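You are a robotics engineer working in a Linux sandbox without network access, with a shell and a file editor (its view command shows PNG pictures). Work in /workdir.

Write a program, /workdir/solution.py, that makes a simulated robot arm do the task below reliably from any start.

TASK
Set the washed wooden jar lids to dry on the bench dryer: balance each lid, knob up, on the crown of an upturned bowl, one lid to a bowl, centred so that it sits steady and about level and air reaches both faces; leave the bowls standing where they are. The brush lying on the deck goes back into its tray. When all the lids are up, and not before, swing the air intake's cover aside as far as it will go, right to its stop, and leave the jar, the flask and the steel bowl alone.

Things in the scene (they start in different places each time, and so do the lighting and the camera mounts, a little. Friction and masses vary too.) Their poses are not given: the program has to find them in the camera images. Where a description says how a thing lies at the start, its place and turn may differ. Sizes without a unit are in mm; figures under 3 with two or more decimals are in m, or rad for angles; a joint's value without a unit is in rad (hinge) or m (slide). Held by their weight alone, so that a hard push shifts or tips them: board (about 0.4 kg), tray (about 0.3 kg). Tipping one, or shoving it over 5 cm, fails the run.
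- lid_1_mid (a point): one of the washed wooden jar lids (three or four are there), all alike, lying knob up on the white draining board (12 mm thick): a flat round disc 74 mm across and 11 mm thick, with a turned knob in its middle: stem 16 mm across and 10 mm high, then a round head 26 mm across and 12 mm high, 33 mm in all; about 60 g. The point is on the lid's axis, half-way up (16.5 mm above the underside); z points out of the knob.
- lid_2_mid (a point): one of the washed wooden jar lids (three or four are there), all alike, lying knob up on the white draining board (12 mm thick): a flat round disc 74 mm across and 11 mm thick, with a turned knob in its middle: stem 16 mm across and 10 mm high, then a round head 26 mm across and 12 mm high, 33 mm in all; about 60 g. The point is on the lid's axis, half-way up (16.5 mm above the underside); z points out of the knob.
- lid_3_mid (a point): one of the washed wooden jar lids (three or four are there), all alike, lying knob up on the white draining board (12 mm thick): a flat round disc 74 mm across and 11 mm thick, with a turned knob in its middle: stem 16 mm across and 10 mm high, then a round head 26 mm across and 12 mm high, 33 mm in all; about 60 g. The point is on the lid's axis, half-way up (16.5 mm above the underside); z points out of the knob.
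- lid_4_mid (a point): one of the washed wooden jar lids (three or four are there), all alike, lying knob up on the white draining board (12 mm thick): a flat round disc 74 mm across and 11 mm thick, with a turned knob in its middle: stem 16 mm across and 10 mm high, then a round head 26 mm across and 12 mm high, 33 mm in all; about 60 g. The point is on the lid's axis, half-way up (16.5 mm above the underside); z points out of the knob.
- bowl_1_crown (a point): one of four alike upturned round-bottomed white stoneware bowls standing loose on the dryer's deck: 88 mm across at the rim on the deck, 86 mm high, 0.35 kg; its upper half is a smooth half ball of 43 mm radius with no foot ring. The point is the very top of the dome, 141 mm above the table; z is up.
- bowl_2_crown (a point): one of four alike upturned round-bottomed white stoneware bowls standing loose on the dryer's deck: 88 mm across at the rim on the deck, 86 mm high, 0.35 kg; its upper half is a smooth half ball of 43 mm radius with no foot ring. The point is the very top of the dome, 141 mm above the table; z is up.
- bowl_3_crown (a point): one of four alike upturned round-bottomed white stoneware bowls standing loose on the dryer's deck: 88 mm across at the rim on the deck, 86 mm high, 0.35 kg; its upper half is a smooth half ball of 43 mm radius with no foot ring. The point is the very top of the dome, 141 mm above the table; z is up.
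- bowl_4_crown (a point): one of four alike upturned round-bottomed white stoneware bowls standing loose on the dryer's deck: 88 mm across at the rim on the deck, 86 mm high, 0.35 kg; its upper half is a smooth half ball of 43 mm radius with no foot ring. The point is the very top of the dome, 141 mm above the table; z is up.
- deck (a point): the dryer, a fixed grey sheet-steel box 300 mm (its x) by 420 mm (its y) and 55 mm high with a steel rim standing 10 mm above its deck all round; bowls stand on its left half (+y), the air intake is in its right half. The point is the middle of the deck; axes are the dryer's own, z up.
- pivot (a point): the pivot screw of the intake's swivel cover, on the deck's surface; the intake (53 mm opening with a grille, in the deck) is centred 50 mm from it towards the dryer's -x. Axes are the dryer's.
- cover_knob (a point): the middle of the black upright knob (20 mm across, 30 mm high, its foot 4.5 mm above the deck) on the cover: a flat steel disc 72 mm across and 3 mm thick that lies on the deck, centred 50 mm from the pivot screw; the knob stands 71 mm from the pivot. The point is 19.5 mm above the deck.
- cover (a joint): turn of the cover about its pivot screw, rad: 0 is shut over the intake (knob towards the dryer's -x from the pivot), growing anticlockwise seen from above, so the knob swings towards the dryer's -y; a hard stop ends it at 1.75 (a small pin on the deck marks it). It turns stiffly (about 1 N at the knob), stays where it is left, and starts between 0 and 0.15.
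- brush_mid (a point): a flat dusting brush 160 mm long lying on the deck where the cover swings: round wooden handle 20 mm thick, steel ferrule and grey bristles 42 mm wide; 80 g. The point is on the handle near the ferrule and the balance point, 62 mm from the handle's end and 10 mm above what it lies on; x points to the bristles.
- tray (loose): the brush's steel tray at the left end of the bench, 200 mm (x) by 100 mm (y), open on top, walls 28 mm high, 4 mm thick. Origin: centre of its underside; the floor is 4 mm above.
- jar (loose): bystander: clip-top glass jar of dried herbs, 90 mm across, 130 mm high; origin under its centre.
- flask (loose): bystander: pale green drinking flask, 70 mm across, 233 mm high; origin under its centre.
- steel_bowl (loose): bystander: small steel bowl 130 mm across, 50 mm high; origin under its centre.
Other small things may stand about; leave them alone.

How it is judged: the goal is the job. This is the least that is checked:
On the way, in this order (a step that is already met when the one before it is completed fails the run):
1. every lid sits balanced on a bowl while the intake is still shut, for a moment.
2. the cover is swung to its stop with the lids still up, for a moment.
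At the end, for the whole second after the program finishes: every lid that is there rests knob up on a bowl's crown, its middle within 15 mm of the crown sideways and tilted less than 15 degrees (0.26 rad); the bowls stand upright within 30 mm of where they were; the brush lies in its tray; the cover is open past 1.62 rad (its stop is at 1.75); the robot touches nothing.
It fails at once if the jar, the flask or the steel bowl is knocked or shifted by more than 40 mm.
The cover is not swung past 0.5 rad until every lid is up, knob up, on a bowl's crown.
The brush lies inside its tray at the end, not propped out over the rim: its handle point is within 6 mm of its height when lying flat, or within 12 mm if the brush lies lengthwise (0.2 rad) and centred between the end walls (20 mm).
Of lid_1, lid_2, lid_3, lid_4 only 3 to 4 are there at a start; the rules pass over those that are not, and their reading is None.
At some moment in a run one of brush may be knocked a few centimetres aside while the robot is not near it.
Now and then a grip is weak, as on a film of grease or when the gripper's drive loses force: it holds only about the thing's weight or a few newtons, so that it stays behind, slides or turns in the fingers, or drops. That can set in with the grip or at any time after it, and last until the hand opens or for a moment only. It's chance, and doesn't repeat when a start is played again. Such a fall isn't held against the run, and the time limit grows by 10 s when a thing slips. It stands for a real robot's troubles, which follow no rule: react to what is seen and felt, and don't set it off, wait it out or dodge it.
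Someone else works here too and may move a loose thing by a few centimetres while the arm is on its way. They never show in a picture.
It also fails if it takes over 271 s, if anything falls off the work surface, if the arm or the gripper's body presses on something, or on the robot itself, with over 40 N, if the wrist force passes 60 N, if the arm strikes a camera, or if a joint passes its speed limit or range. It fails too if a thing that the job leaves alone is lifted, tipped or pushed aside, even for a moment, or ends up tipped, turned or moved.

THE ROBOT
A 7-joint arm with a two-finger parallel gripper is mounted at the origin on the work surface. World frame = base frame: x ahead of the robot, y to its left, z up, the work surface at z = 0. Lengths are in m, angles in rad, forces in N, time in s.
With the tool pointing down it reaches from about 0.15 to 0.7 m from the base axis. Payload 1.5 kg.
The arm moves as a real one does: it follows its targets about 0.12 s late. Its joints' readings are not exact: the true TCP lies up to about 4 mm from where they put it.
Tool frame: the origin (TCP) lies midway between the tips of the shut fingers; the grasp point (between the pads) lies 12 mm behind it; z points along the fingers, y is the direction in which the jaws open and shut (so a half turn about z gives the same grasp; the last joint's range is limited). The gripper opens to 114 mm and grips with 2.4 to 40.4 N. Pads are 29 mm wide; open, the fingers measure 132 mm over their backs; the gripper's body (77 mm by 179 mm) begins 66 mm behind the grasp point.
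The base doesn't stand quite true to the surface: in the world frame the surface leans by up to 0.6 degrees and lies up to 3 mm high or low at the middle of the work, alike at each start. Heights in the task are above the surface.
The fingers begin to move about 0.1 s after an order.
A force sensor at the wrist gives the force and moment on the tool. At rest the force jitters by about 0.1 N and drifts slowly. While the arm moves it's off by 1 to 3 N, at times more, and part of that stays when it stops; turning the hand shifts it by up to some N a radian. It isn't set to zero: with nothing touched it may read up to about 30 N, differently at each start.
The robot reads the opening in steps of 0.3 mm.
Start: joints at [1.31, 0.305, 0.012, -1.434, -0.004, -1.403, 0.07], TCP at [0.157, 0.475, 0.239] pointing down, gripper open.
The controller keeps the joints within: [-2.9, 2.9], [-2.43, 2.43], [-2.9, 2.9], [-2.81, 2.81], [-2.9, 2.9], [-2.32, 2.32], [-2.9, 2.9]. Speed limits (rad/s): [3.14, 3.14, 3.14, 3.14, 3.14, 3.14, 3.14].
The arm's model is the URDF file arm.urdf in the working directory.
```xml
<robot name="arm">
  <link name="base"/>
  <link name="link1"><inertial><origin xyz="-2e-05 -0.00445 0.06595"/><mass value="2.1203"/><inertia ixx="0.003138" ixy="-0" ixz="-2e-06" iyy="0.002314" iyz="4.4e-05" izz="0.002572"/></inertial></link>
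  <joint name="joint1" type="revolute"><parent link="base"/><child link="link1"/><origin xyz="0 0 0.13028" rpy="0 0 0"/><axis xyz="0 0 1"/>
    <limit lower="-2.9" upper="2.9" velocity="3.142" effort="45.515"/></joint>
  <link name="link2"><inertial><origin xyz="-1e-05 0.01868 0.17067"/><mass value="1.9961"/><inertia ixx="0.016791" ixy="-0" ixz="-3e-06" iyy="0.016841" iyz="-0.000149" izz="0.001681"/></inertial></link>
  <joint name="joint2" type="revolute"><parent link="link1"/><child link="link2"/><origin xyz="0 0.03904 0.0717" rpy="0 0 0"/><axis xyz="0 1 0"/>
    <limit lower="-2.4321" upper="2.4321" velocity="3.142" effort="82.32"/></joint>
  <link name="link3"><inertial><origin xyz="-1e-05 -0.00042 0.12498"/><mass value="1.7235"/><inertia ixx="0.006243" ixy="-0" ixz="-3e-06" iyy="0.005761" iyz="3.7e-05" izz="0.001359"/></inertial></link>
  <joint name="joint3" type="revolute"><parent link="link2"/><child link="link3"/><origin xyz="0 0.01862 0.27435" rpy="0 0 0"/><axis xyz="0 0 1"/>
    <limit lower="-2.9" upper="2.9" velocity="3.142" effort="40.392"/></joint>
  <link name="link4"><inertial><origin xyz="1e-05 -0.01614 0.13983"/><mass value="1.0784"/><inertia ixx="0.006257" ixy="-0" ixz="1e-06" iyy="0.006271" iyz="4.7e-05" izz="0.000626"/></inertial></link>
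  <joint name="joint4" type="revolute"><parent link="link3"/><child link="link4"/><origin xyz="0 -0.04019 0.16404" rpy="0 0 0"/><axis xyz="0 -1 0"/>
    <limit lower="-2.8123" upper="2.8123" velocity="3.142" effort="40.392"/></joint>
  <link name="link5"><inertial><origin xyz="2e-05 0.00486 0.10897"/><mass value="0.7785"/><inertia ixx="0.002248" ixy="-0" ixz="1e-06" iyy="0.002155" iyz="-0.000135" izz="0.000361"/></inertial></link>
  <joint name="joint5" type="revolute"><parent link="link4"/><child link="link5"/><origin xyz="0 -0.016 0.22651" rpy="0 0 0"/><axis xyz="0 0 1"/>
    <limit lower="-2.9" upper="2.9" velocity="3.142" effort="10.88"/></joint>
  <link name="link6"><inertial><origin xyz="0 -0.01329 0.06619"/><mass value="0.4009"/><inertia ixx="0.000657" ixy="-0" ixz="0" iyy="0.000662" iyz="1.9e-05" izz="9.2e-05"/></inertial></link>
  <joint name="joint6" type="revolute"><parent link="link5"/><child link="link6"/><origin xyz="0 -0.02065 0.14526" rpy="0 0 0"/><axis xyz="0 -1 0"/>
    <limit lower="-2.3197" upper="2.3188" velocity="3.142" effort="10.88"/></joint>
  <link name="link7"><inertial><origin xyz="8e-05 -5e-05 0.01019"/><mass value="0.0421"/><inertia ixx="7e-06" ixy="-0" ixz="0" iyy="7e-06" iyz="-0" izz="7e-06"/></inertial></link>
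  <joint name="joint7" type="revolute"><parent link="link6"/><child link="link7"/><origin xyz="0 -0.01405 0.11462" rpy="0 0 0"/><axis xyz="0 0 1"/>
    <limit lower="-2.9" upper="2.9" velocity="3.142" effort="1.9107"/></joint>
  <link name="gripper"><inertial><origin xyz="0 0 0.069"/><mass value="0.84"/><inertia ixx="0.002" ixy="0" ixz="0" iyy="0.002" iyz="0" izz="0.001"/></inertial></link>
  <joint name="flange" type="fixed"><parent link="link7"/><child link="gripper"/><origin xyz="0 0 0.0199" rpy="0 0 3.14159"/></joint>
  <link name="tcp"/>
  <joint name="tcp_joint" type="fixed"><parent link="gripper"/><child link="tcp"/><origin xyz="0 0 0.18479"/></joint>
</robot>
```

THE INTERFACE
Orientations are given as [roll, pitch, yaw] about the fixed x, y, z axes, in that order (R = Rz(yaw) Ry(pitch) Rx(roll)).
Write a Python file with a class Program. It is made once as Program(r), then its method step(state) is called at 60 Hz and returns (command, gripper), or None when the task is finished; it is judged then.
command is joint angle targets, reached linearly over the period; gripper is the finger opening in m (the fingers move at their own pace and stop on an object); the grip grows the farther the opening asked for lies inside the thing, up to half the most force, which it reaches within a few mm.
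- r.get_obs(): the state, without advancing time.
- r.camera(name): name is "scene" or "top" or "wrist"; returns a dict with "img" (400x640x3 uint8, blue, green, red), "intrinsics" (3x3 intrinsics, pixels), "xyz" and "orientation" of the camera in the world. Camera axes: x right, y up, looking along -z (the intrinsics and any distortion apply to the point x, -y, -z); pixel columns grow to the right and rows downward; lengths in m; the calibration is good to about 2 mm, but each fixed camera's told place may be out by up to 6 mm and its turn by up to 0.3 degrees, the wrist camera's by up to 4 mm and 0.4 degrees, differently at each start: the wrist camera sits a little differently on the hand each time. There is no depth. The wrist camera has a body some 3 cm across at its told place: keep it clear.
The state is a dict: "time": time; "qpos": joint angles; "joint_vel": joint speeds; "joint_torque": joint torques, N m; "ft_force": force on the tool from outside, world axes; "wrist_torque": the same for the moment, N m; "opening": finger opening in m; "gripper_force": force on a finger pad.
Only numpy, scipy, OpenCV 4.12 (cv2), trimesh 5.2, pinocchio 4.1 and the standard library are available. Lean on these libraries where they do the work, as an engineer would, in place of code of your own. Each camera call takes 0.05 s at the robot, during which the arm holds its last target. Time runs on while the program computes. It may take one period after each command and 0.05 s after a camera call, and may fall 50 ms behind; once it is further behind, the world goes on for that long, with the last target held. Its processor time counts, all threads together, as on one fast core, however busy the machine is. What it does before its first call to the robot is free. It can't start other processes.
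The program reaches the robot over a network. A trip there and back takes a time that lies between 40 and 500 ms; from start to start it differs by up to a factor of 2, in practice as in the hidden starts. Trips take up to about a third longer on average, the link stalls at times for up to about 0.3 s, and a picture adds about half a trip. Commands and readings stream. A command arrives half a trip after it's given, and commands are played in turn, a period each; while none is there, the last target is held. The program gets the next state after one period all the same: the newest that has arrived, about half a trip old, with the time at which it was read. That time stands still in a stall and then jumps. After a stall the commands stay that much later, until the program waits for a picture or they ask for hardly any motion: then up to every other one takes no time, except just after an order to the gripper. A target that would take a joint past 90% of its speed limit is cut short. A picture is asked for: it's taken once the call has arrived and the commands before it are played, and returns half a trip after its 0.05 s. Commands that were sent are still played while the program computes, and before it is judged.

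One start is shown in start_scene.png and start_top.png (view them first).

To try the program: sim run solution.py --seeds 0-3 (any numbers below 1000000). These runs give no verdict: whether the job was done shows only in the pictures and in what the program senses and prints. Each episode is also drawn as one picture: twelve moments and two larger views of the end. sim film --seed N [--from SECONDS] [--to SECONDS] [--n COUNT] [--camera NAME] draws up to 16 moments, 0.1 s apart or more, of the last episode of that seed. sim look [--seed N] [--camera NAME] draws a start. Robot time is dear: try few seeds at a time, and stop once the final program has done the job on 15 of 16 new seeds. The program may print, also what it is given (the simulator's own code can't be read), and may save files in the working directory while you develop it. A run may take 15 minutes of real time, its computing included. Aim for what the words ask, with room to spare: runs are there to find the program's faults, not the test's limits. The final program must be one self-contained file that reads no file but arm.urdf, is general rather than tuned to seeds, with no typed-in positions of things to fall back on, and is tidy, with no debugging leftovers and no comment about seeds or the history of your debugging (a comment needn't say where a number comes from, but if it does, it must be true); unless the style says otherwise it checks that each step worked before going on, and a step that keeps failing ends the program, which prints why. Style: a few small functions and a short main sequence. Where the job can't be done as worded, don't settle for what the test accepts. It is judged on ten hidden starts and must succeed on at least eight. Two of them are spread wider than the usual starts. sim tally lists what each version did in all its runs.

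View /workdir/start_scene.png

View /workdir/start_top.png

```bash
cd /workdir; ls -la; sim --help; sim run --help; sim look --help; sim film --help; nproc; python3 -V
```

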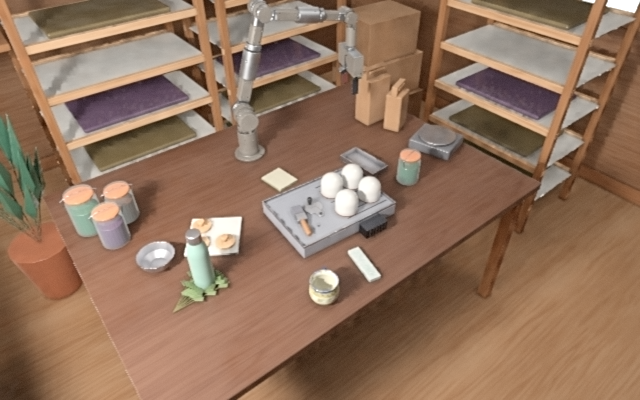

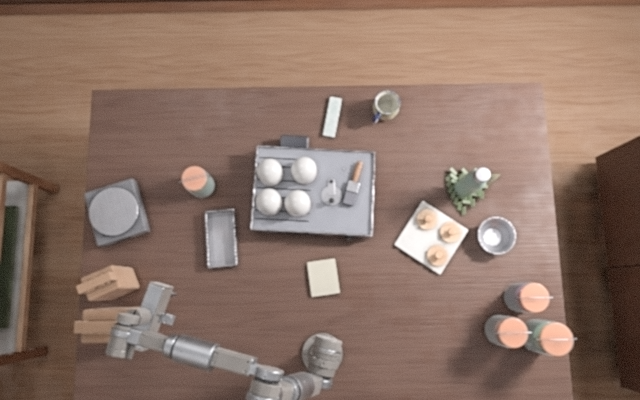

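```text
total 720
drwxr-xr-x  3 agent agent   4096 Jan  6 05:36 .
drwxr-xr-x 23 root  root    4096 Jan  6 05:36 ..
-rw-r--r--  1 agent agent   3461 Jan  1  1970 arm.urdf
drwxr-xr-x  2 agent agent   4096 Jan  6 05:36 pics
-rw-r--r--  1 agent agent 367539 Jan  1  1970 start_scene.png
-rw-r--r--  1 agent agent 348814 Jan  1  1970 start_top.png
usage: sim [-h] {run,look,film,tally} ...

positional arguments:
  {run,look,film,tally}

options:
  -h, --help            show this help message and exit
usage: sim run [-h] [--seeds SEEDS] [--film] program

positional arguments:
  program

options:
  -h, --help     show this help message and exit
  --seeds SEEDS
  --film
usage: sim look [-h] [--seed SEED] [--camera CAMERA]

options:
  -h, --help       show this help message and exit
  --seed SEED
  --camera CAMERA
usage: sim film [-h] [--seed SEED] [--from START] [--to STOP] [--n N]
                [--camera CAMERA]

options:
  -h, --help       show this help message and exit
  --seed SEED
  --from START
  --to STOP
  --n N
  --camera CAMERA
4
Python 3.13.15
```

```bash
cd /workdir; for s in 0 1 2 3 4 5 6 7 8 9 10 11; do sim look --seed $s --camera top; done; sim look --seed 0 --camera wrist; ls pics; sim tally
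```

```text
picture: /workdir/pics/look_1.png
picture: /workdir/pics/look_2.png
picture: /workdir/pics/look_3.png
picture: /workdir/pics/look_4.png
picture: /workdir/pics/look_5.png
picture: /workdir/pics/look_6.png
picture: /workdir/pics/look_7.png
picture: /workdir/pics/look_8.png
picture: /workdir/pics/look_9.png
picture: /workdir/pics/look_10.png
picture: /workdir/pics/look_11.png
picture: /workdir/pics/look_12.png
picture: /workdir/pics/look_13.png
look_1.png
look_10.png
look_11.png
look_12.png
look_13.png
look_2.png
look_3.png
look_4.png
look_5.png
look_6.png
look_7.png
look_8.png
look_9.png
no runs yet
```

```bash
cd /workdir; mkdir -p dev; python3 -c "
import cv2,numpy as np
im=[cv2.imread(f'pics/look_{i}.png') for i in range(1,13)]
print(im[0].shape)
for k in range(2):
  cv2.imwrite(f'dev/m{k}.png',np.vstack([np.hstack([cv2.resize(im[k*6+r*2+c][50:400,60:590],None,fx=1.7,fy=1.7,interpolation=cv2.INTER_CUBIC) for c in range(2)]) for r in range(3)]))
"
```

View /workdir/dev/m0.png

View /workdir/dev/m1.png

View /workdir/pics/look_13.png

```text
(400, 640, 3)
```

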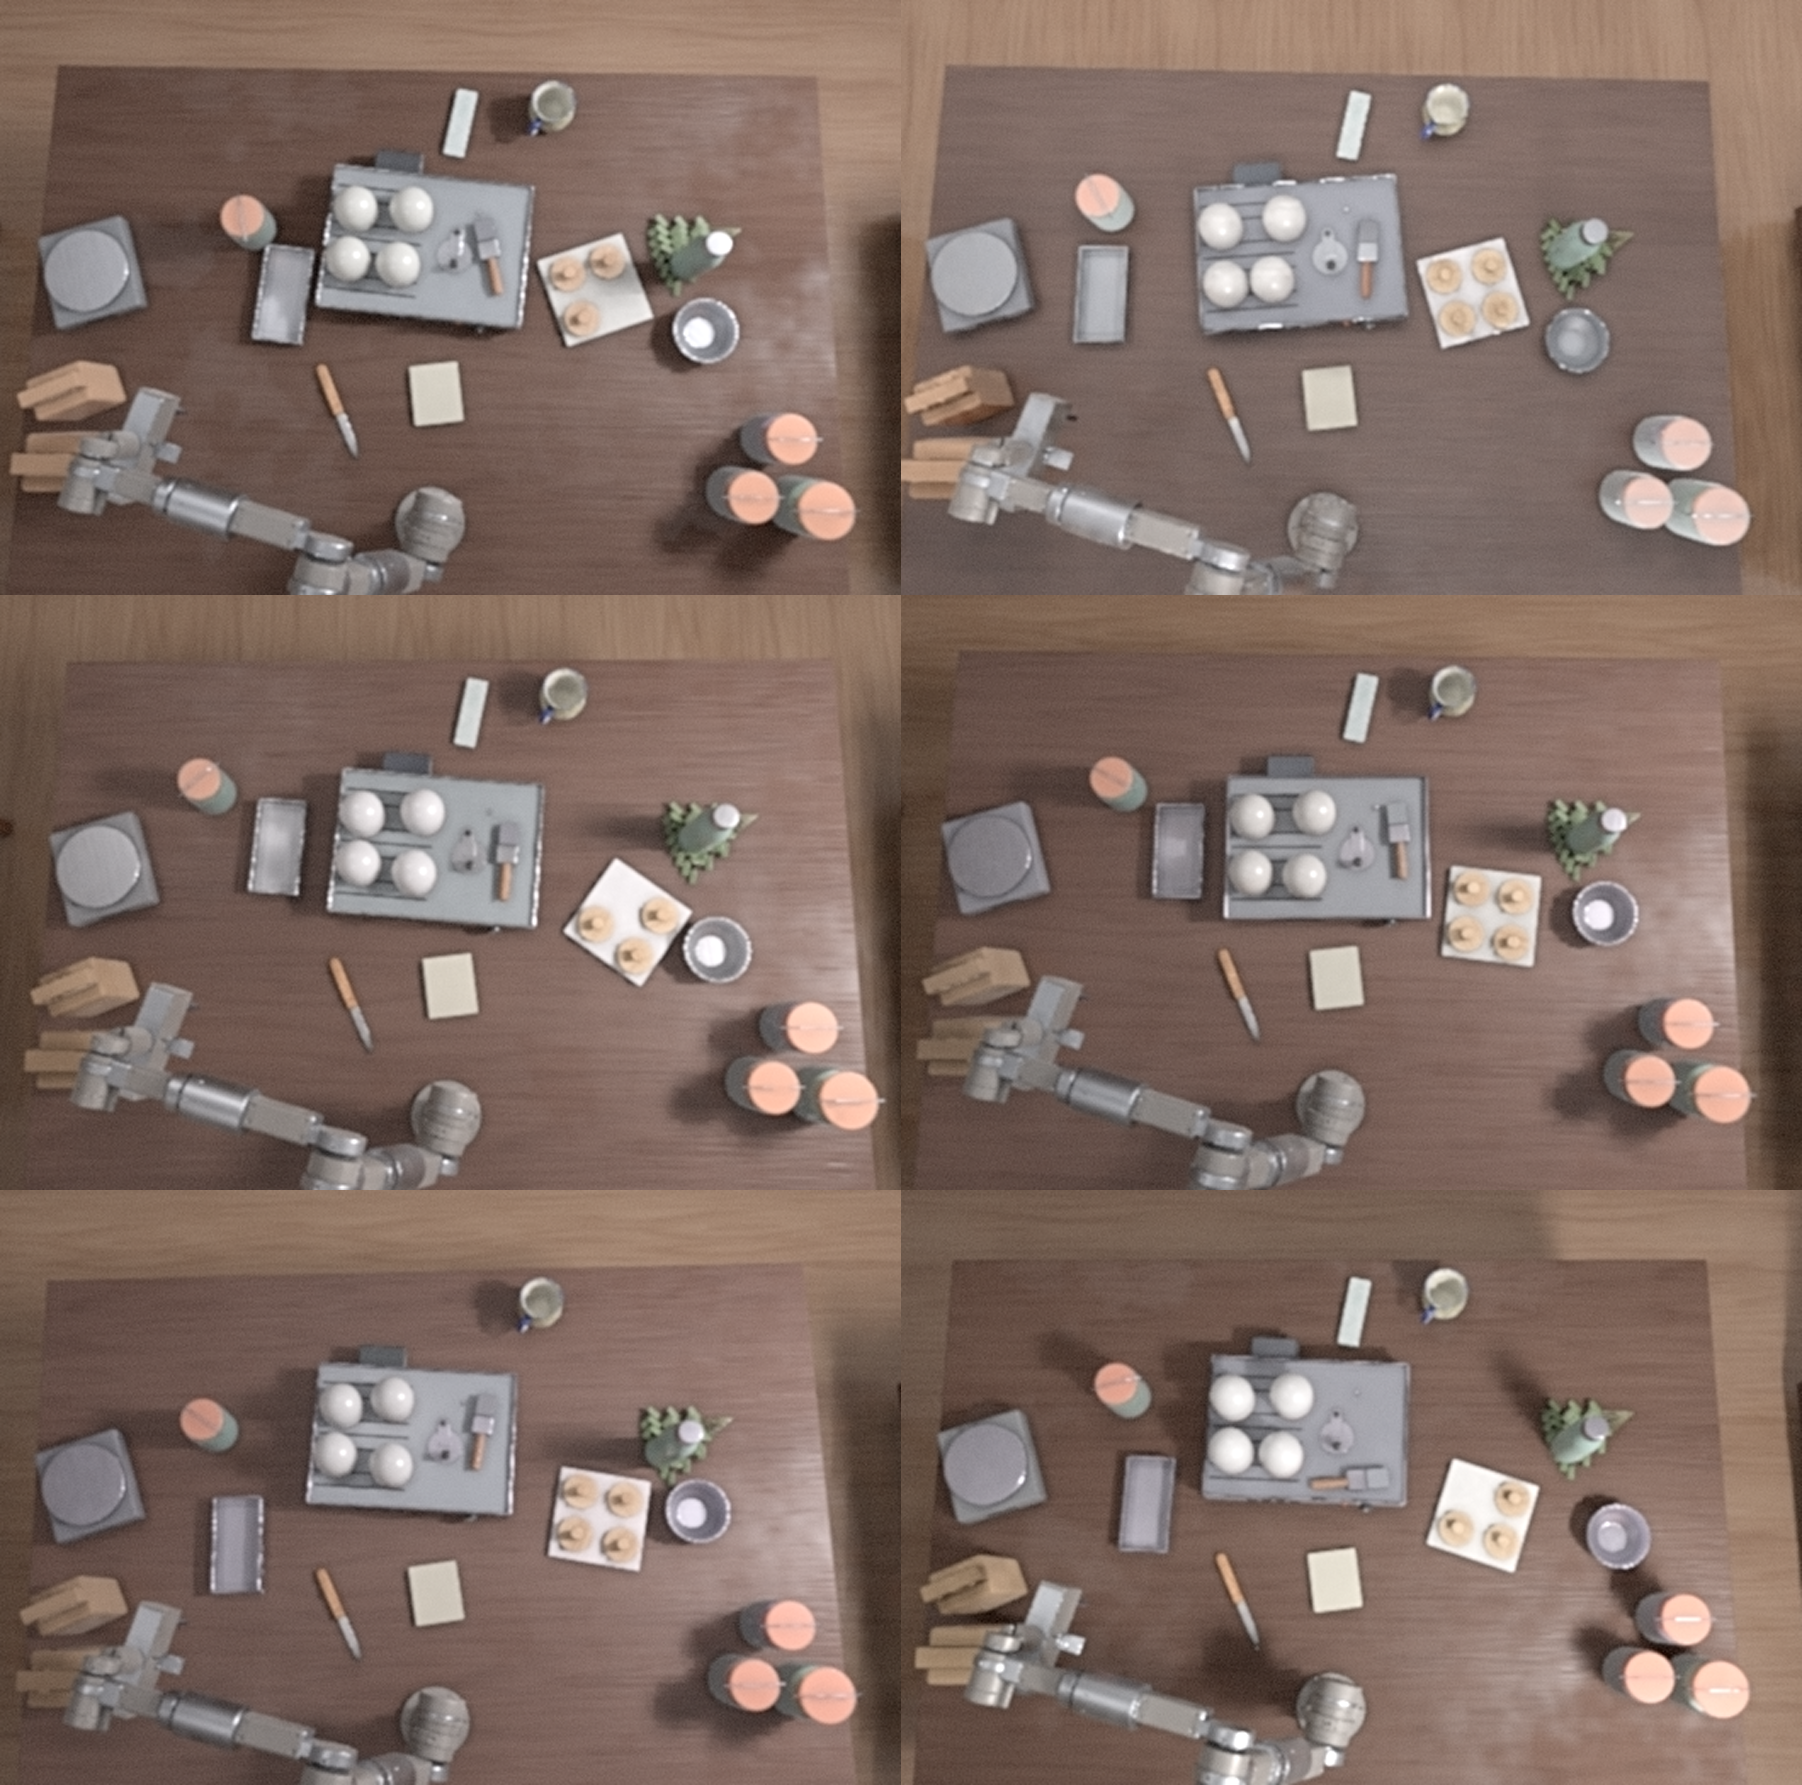

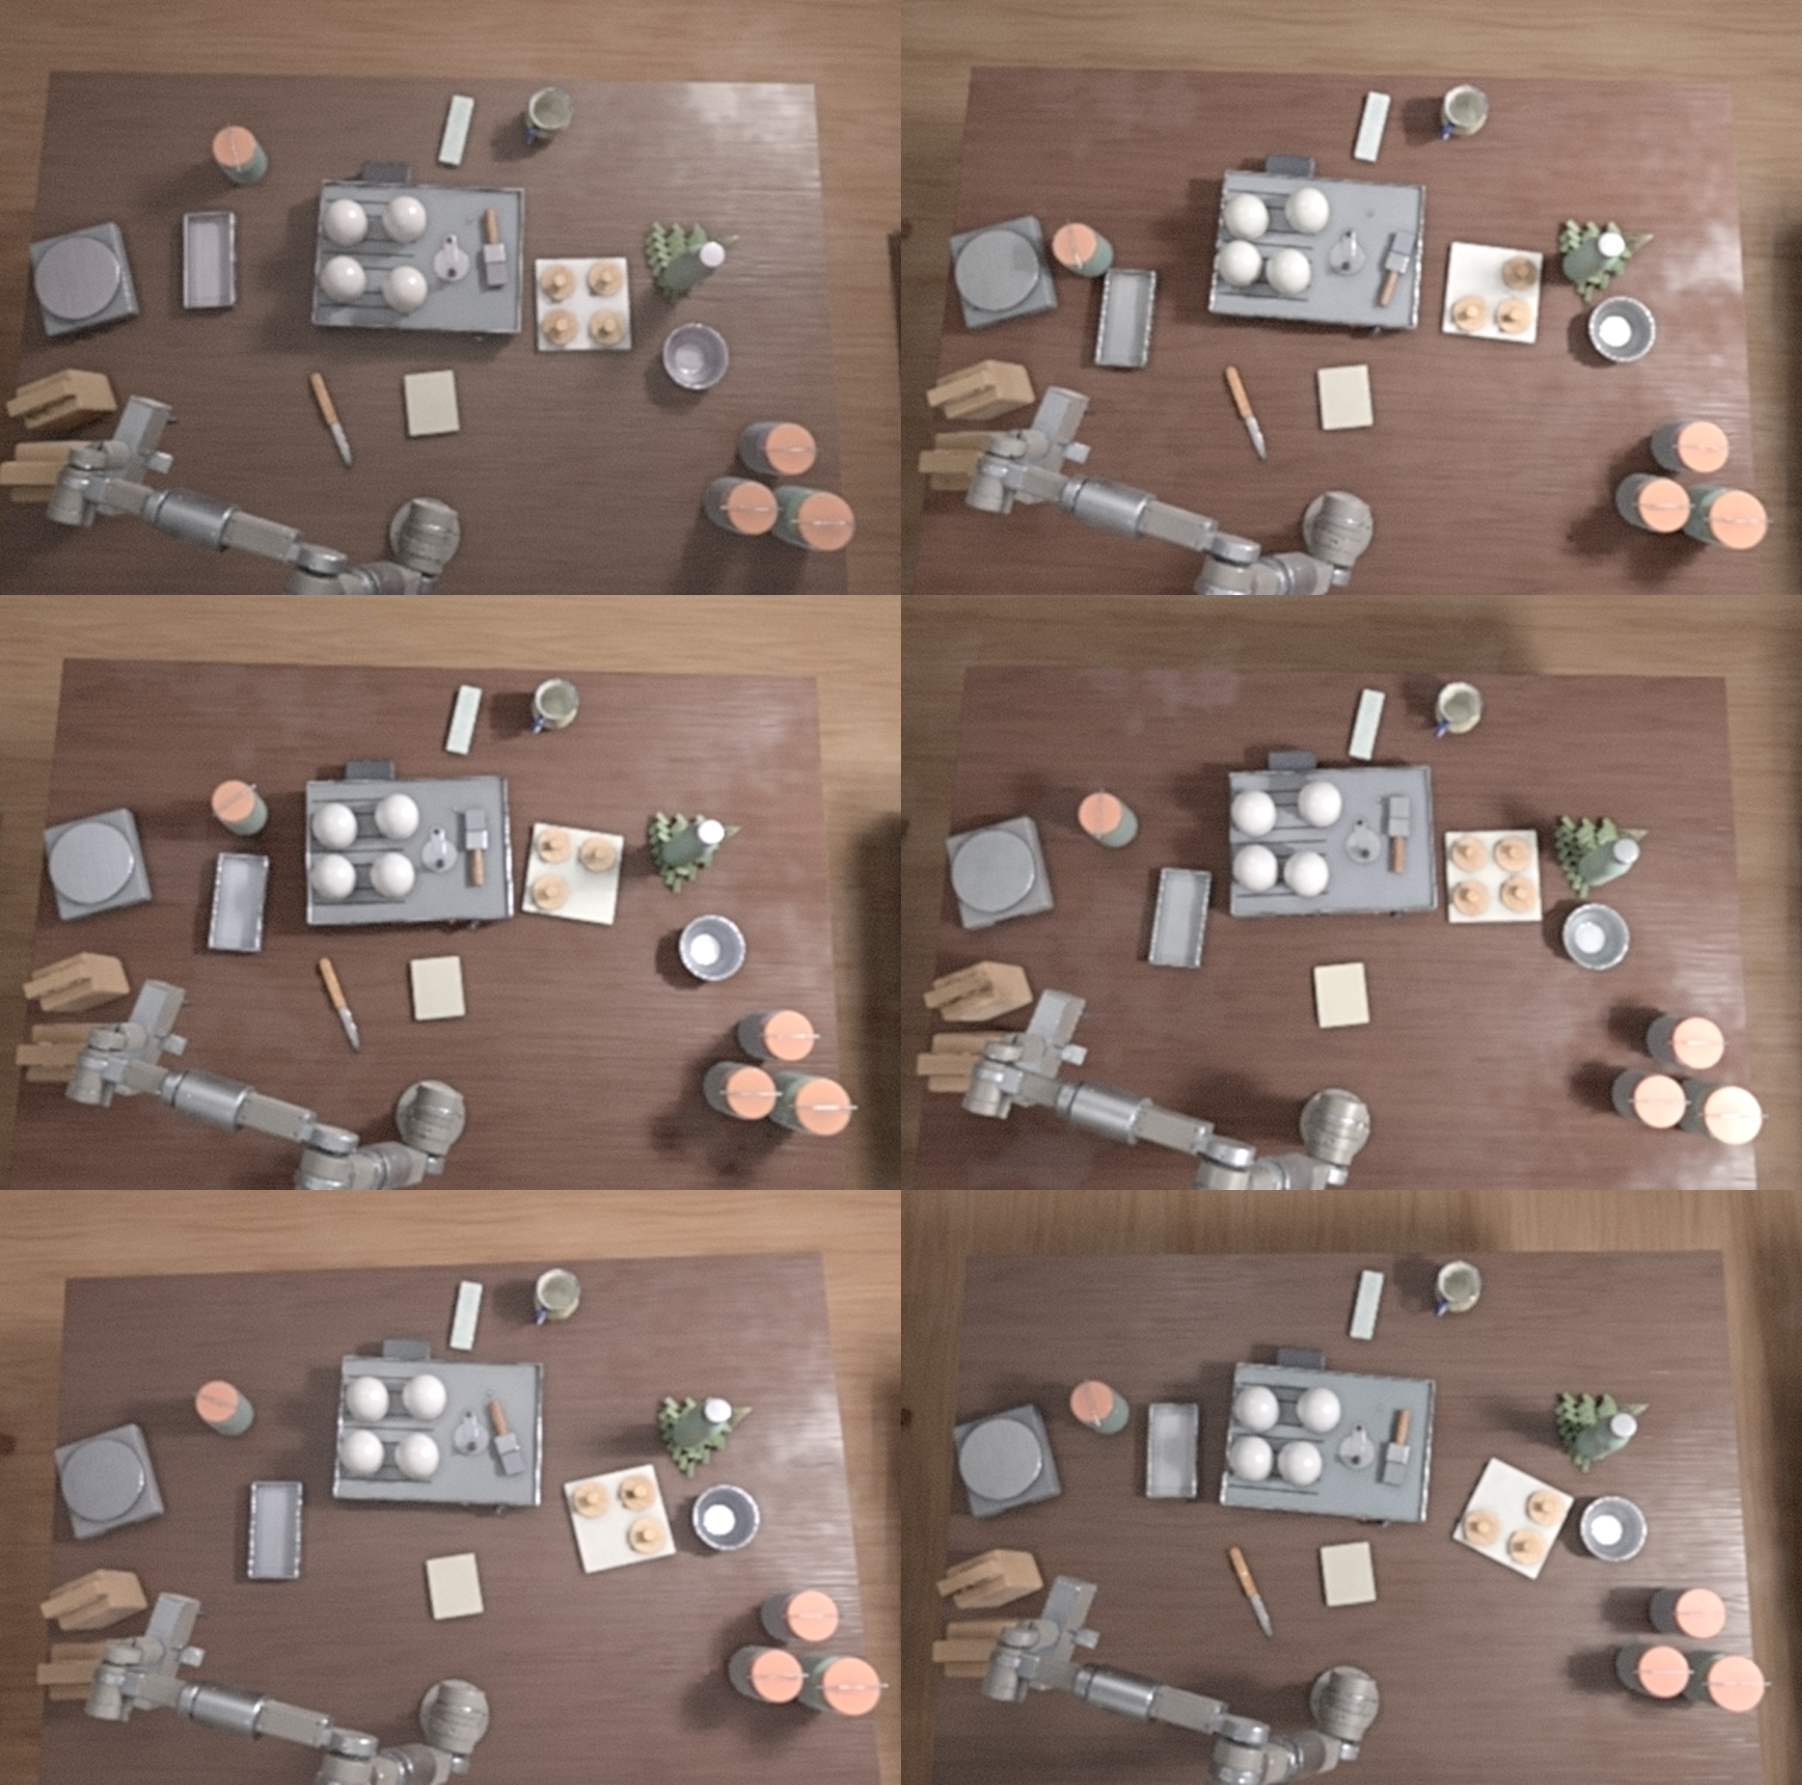

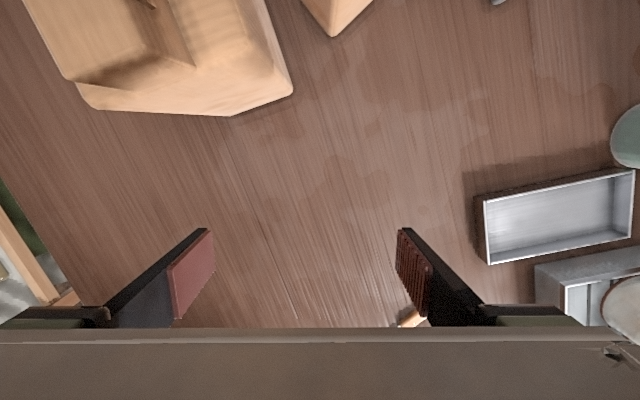

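```bash
cd /workdir; cat > dev/probe.py <<'E'
import numpy as np, pinocchio as pin, pickle, cv2, time
from scipy.spatial.transform import Rotation as Rot
M=pin.buildModelFromUrdf('arm.urdf'); D=M.createData(); F=M.getFrameId('tcp')
def fk(q):
    pin.framesForwardKinematics(M,D,np.asarray(q,float)); return D.oMf[F].copy()
def down(yaw): return Rot.from_euler('xyz',[np.pi,0,yaw]).as_matrix()
def ik(q,p,R):
    q=q.copy()
    for _ in range(4):
        T=fk(q); e=np.r_[p-T.translation,pin.log3(R@T.rotation.T)]
        J=pin.computeFrameJacobian(M,D,q,F,pin.LOCAL_WORLD_ALIGNED); J[:,2]=0
        q+=J.T@np.linalg.solve(J@J.T+1e-6*np.eye(6),e)
    return q
class Program:
    def __init__(s,r):
        s.r=r; s.st=r.get_obs(); s.q=np.array(s.st['qpos']); s.g=0.114; s.gen=s.main(); s.log=[]; s.pics=[]
        T=fk(s.q); s.p=T.translation.copy(); s.yaw=np.arctan2(T.rotation[1,0],T.rotation[0,0]); print(T,s.yaw,s.st)
    def step(s,st):
        s.st=st; s.log.append((dict(st),s.q.copy()))
        try: next(s.gen); return s.q,s.g
        except StopIteration:
            pickle.dump((s.pics,s.log),open('dev/probe_%d.pkl'%(s.pics[0][1]['img'].sum()%100000),'wb')); return None
    def move(s,p,yaw):
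        p=np.array(p);p0,y0=s.p,s.yaw; n=int(60*max(.5,np.linalg.norm(p-p0)/.22,abs(yaw-y0)/1.1))
        for i in range(1,n+1):
            u=i/n;u=u**3*(10-15*u+6*u*u); s.p=p0+(p-p0)*u; s.yaw=y0+(yaw-y0)*u; s.q=ik(s.q,s.p,down(s.yaw)); yield
    def pic(s,n):
        for _ in range(30): yield
        t=s.st['time'];c=s.r.camera(n); st=s.r.get_obs(); s.pics.append((n,c,st,s.q.copy()))
        T=fk(st['qpos']); C=pin.SE3(Rot.from_euler('xyz',c['orientation']).as_matrix(),np.array(c['xyz'])); X=T.inverse()*C
        if len(s.pics)<4: print({k:v for k,v in c.items() if k!='img'})
        if n=='wrist': print(round(t,2),round(st['time'],2),X.translation.round(5),Rot.from_matrix(X.rotation).as_euler('xyz').round(4),((T.translation-s.p)*1e3).round(2),s.q.round(2))
    def main(s):
        for n in('top','scene','wrist'): yield from s.pic(n)
        y=s.yaw-1.25
        y=round(y/np.pi)*np.pi
        for p,d,g in [((.33,.33,.25),0,.114),((.42,.12,.26),0,.114),((.46,.12,.19),0,.114),((.48,.10,.22),1.57,.114),((.48,.14,.22),-1.57,.114),((.44,-.08,.22),0,.114),((.33,-.36,.27),0,.06),((.33,-.33,.17),0,.026),((.33,-.33,.17),0,0)]:
            s.g=g
            yield from s.move(p,y+d); yield from s.pic('wrist')
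        yield from s.pic('top'); yield from s.pic('scene')
E
sim run dev/probe.py --seeds 0-1; ls dev
```

```text
seed 0: ran (21.86 s)
  peaks (forces smoothed over 0.04 s; joint_speed as a share of its limit): {'wrist_N': 2.46, 'joint_speed': 0.84}
  printed:
      R =
       0.308569    0.951184  -0.0058476
        0.95116   -0.308607 -0.00745106
    -0.00889194 -0.00326283   -0.999955
      p = 0.154496 0.474038 0.234304
     1.2570950124886524 {'time': 0.0, 'qpos': array([ 1.30929086e+00,  3.09398298e-01,  1.45010217e-02, -1.43873781e+00,
           -5.80906820e-04, -1.40214448e+00,  6.61446628e-02]), 'joint_vel': array([-0.0091855 , -0.00033336, -0.00268995,  0.00176328,  0.00848508,
           -0.00653416, -0.00264821]), 'joint_torque': array([ 9.46967330e-03, -1.54266404e+01, -5.97631228e-01,  8.28913481e+00,
           -3.94230947e-01, -2.58653460e-01,  2.40526964e-02]), 'ft_force': array([  3.78236697,   7.22239324, -12.09448994]), 'wrist_torque': array([ 0.18039447, -0.22947091, -0.0817486 ]), 'gripper_force': 0.0, 'opening': 0.114345}
    {'intrinsics': array([[516.4474774 ,   0.        , 318.34748487],
           [  0.        , 516.4474774 , 202.53275769],
           [  0.        ,   0.        ,   1.        ]]), 'xyz': array([ 0.2043294 , -0.02120498,  1.85572526]), 'orientation': array([ 0.18025035,  0.00195759, -1.55987701])}
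    {'intrinsics': array([[460.18059298,   0.        , 316.00720045],
           [  0.        , 460.18059298, 191.36735018],
           [  0.        ,   0.        ,   1.        ]]), 'xyz': array([ 1.60248477, -0.87231663,  1.21579703]), 'orientation': array([ 0.8930133 , -0.01083876,  0.91129955])}
    {'intrinsics': array([[282.14574101,   0.        , 319.16221297],
           [  0.        , 282.14574101, 199.25669085],
           [  0.        ,   0.        ,   1.        ]]), 'xyz': array([0.18908242, 0.54133295, 0.39794501]), 'orientation': array([-0.27358959,  0.00301785, -0.31496319])}
    1.9 2.1 [ 0.07325  0.01166 -0.16486] [2.8780e+00 2.0000e-04 1.5721e+00] [-0.12 -0.18 -0.44] [ 1.31  0.31  0.01 -1.44 -0.   -1.4   0.07]
    3.73 3.93 [ 0.07283  0.0115  -0.16513] [ 2.8781e+00 -3.0000e-04  1.5718e+00] [-0.11  0.14  0.51] [ 0.85  0.22  0.01 -1.51 -0.   -1.41  0.86]
    5.47 5.66 [ 0.07334  0.01268 -0.1649 ] [2.8778e+00 5.0000e-04 1.5730e+00] [-0.28  1.45 -0.01] [ 0.34  0.15  0.01 -1.57 -0.   -1.42  0.36]
    6.67 6.85 [ 0.0733   0.01163 -0.16496] [2.8782e+00 1.0000e-04 1.5722e+00] [0.03 0.67 0.31] [ 0.31  0.28  0.01 -1.61 -0.   -1.26  0.33]
    8.77 8.97 [ 0.07325  0.01161 -0.16477] [2.8779 0.     1.5721] [-0.11 -0.17 -0.11] [ 0.26  0.29  0.01 -1.5  -0.   -1.35 -1.29]
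    12.32 12.52 [ 0.07327  0.01169 -0.16486] [2.8780e+00 2.0000e-04 1.5727e+00] [-0.03  0.08 -0.  ] [ 0.34  0.31  0.01 -1.47 -0.   -1.36  1.92]
    14.43 14.63 [ 0.07338  0.01147 -0.16481] [2.8779e+00 1.0000e-04 1.5713e+00] [0.29 0.59 0.07] [-0.12  0.2   0.01 -1.63 -0.   -1.32 -0.1 ]
    16.52 16.72 [ 0.0725   0.01235 -0.16483] [2.8772e+00 5.0000e-04 1.5734e+00] [ 1.86  1.75 -0.13] [-0.77  0.27  0.01 -1.4  -0.   -1.48 -0.76]
    17.72 17.91 [ 0.07322  0.01181 -0.16501] [2.8779e+00 5.0000e-04 1.5723e+00] [ 0.03 -0.09  0.06] [-0.73  0.27  0.01 -1.67 -0.   -1.2  -0.71]
    18.91 19.12 [ 0.07322  0.01165 -0.16484] [2.8778e+00 1.0000e-04 1.5722e+00] [ 0.18  0.12 -0.15] [-0.73  0.27  0.01 -1.67 -0.   -1.2  -0.71]
seed 1: ran (21.21 s)
  peaks (forces smoothed over 0.04 s; joint_speed as a share of its limit): {'wrist_N': 2.43, 'joint_speed': 0.84}
  printed:
      R =
       0.308555    0.951189 -0.00584473
       0.951165   -0.308593 -0.00744472
    -0.00888498  -0.0032622   -0.999955
      p = 0.154497 0.474041 0.234296
     1.2571099747114265 {'time': 0.0, 'qpos': array([ 1.30930026e+00,  3.09406912e-01,  1.44879141e-02, -1.43874717e+00,
           -5.78251751e-04, -1.40211962e+00,  6.61260852e-02]), 'joint_vel': array([-0.00884842,  0.0005227 ,  0.00170791,  0.00375742,  0.00877443,
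           -0.00828387, -0.00198781]), 'joint_torque': array([ 1.29585742e-02, -1.54006796e+01, -5.85150956e-01,  8.32003816e+00,
           -3.71105453e-01, -2.48682719e-01,  2.36462211e-02]), 'ft_force': array([ 1.0624617 , -6.91905395, -3.11963802]), 'wrist_torque': array([-0.07676433,  0.01938623, -0.07903238]), 'gripper_force': 0.0, 'opening': 0.114345}
    {'intrinsics': array([[516.4474774 ,   0.        , 318.34748487],
           [  0.        , 516.4474774 , 202.53275769],
           [  0.        ,   0.        ,   1.        ]]), 'xyz': array([ 2.03770168e-01, -4.66054707e-04,  1.83768239e+00]), 'orientation': array([ 0.18438137, -0.01319773, -1.55673356])}
    {'intrinsics': array([[460.18059298,   0.        , 316.00720045],
           [  0.        , 460.18059298, 191.36735018],
           [  0.        ,   0.        ,   1.        ]]), 'xyz': array([ 1.58663364, -0.85157009,  1.21623612]), 'orientation': array([0.86974763, 0.00895408, 0.89130886])}
    {'intrinsics': array([[282.14574101,   0.        , 319.16221297],
           [  0.        , 282.14574101, 199.25669085],
           [  0.        ,   0.        ,   1.        ]]), 'xyz': array([0.18907078, 0.54131816, 0.39792228]), 'orientation': array([-0.27368267,  0.00300797, -0.3149278 ])}
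    1.78 1.93 [ 0.07324  0.01166 -0.16486] [2.8780e+00 2.0000e-04 1.5722e+00] [-0.13 -0.21 -0.45] [ 1.31  0.31  0.01 -1.44 -0.   -1.4   0.07]
    3.56 3.71 [ 0.07265  0.01112 -0.1649 ] [ 2.8777e+00 -3.0000e-04  1.5711e+00] [ 0.16 -0.1   0.66] [ 0.85  0.22  0.01 -1.51 -0.   -1.41  0.86]
    5.24 5.39 [ 0.07334  0.01249 -0.16498] [2.8780e+00 8.0000e-04 1.5726e+00] [-0.28  1.34 -0.02] [ 0.34  0.15  0.01 -1.57 -0.   -1.42  0.36]
    6.39 6.56 [ 0.07331  0.01166 -0.16497] [2.8782e+00 1.0000e-04 1.5722e+00] [0.1  0.47 0.27] [ 0.31  0.28  0.01 -1.61 -0.   -1.26  0.33]
    8.47 8.63 [ 0.07329  0.0116  -0.16478] [ 2.8781 -0.      1.5721] [-0.1  -0.17 -0.11] [ 0.26  0.29  0.01 -1.5  -0.   -1.35 -1.29]
    11.97 12.13 [ 0.07326  0.01169 -0.16485] [2.8780e+00 2.0000e-04 1.5725e+00] [ 0.01 -0.08  0.01] [ 0.34  0.31  0.01 -1.47 -0.   -1.36  1.92]
    14.05 14.21 [ 0.07337  0.01153 -0.16482] [2.8779e+00 1.0000e-04 1.5716e+00] [0.32 0.6  0.05] [-0.12  0.2   0.01 -1.63 -0.   -1.32 -0.1 ]
    16.09 16.25 [ 0.07251  0.01236 -0.1648 ] [2.8768e+00 1.0000e-03 1.5737e+00] [ 2.06  1.9  -0.12] [-0.77  0.27  0.01 -1.4  -0.   -1.48 -0.76]
    17.26 17.41 [ 0.07326  0.01178 -0.16499] [2.8781e+00 5.0000e-04 1.5722e+00] [ 0.14 -0.08  0.12] [-0.73  0.27  0.01 -1.67 -0.   -1.2  -0.71]
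    18.41 18.57 [ 0.0733   0.01159 -0.16485] [2.878e+00 2.000e-04 1.572e+00] [ 0.09  0.04 -0.12] [-0.73  0.27  0.01 -1.67 -0.   -1.2  -0.71]
seed 0 drawn, picture: /workdir/pics/film_2_0.png
seed 1 drawn, picture: /workdir/pics/film_2_1.png
2 run
m0.png
m1.png
probe.py
probe_38566.pkl
probe_65145.pkl
```

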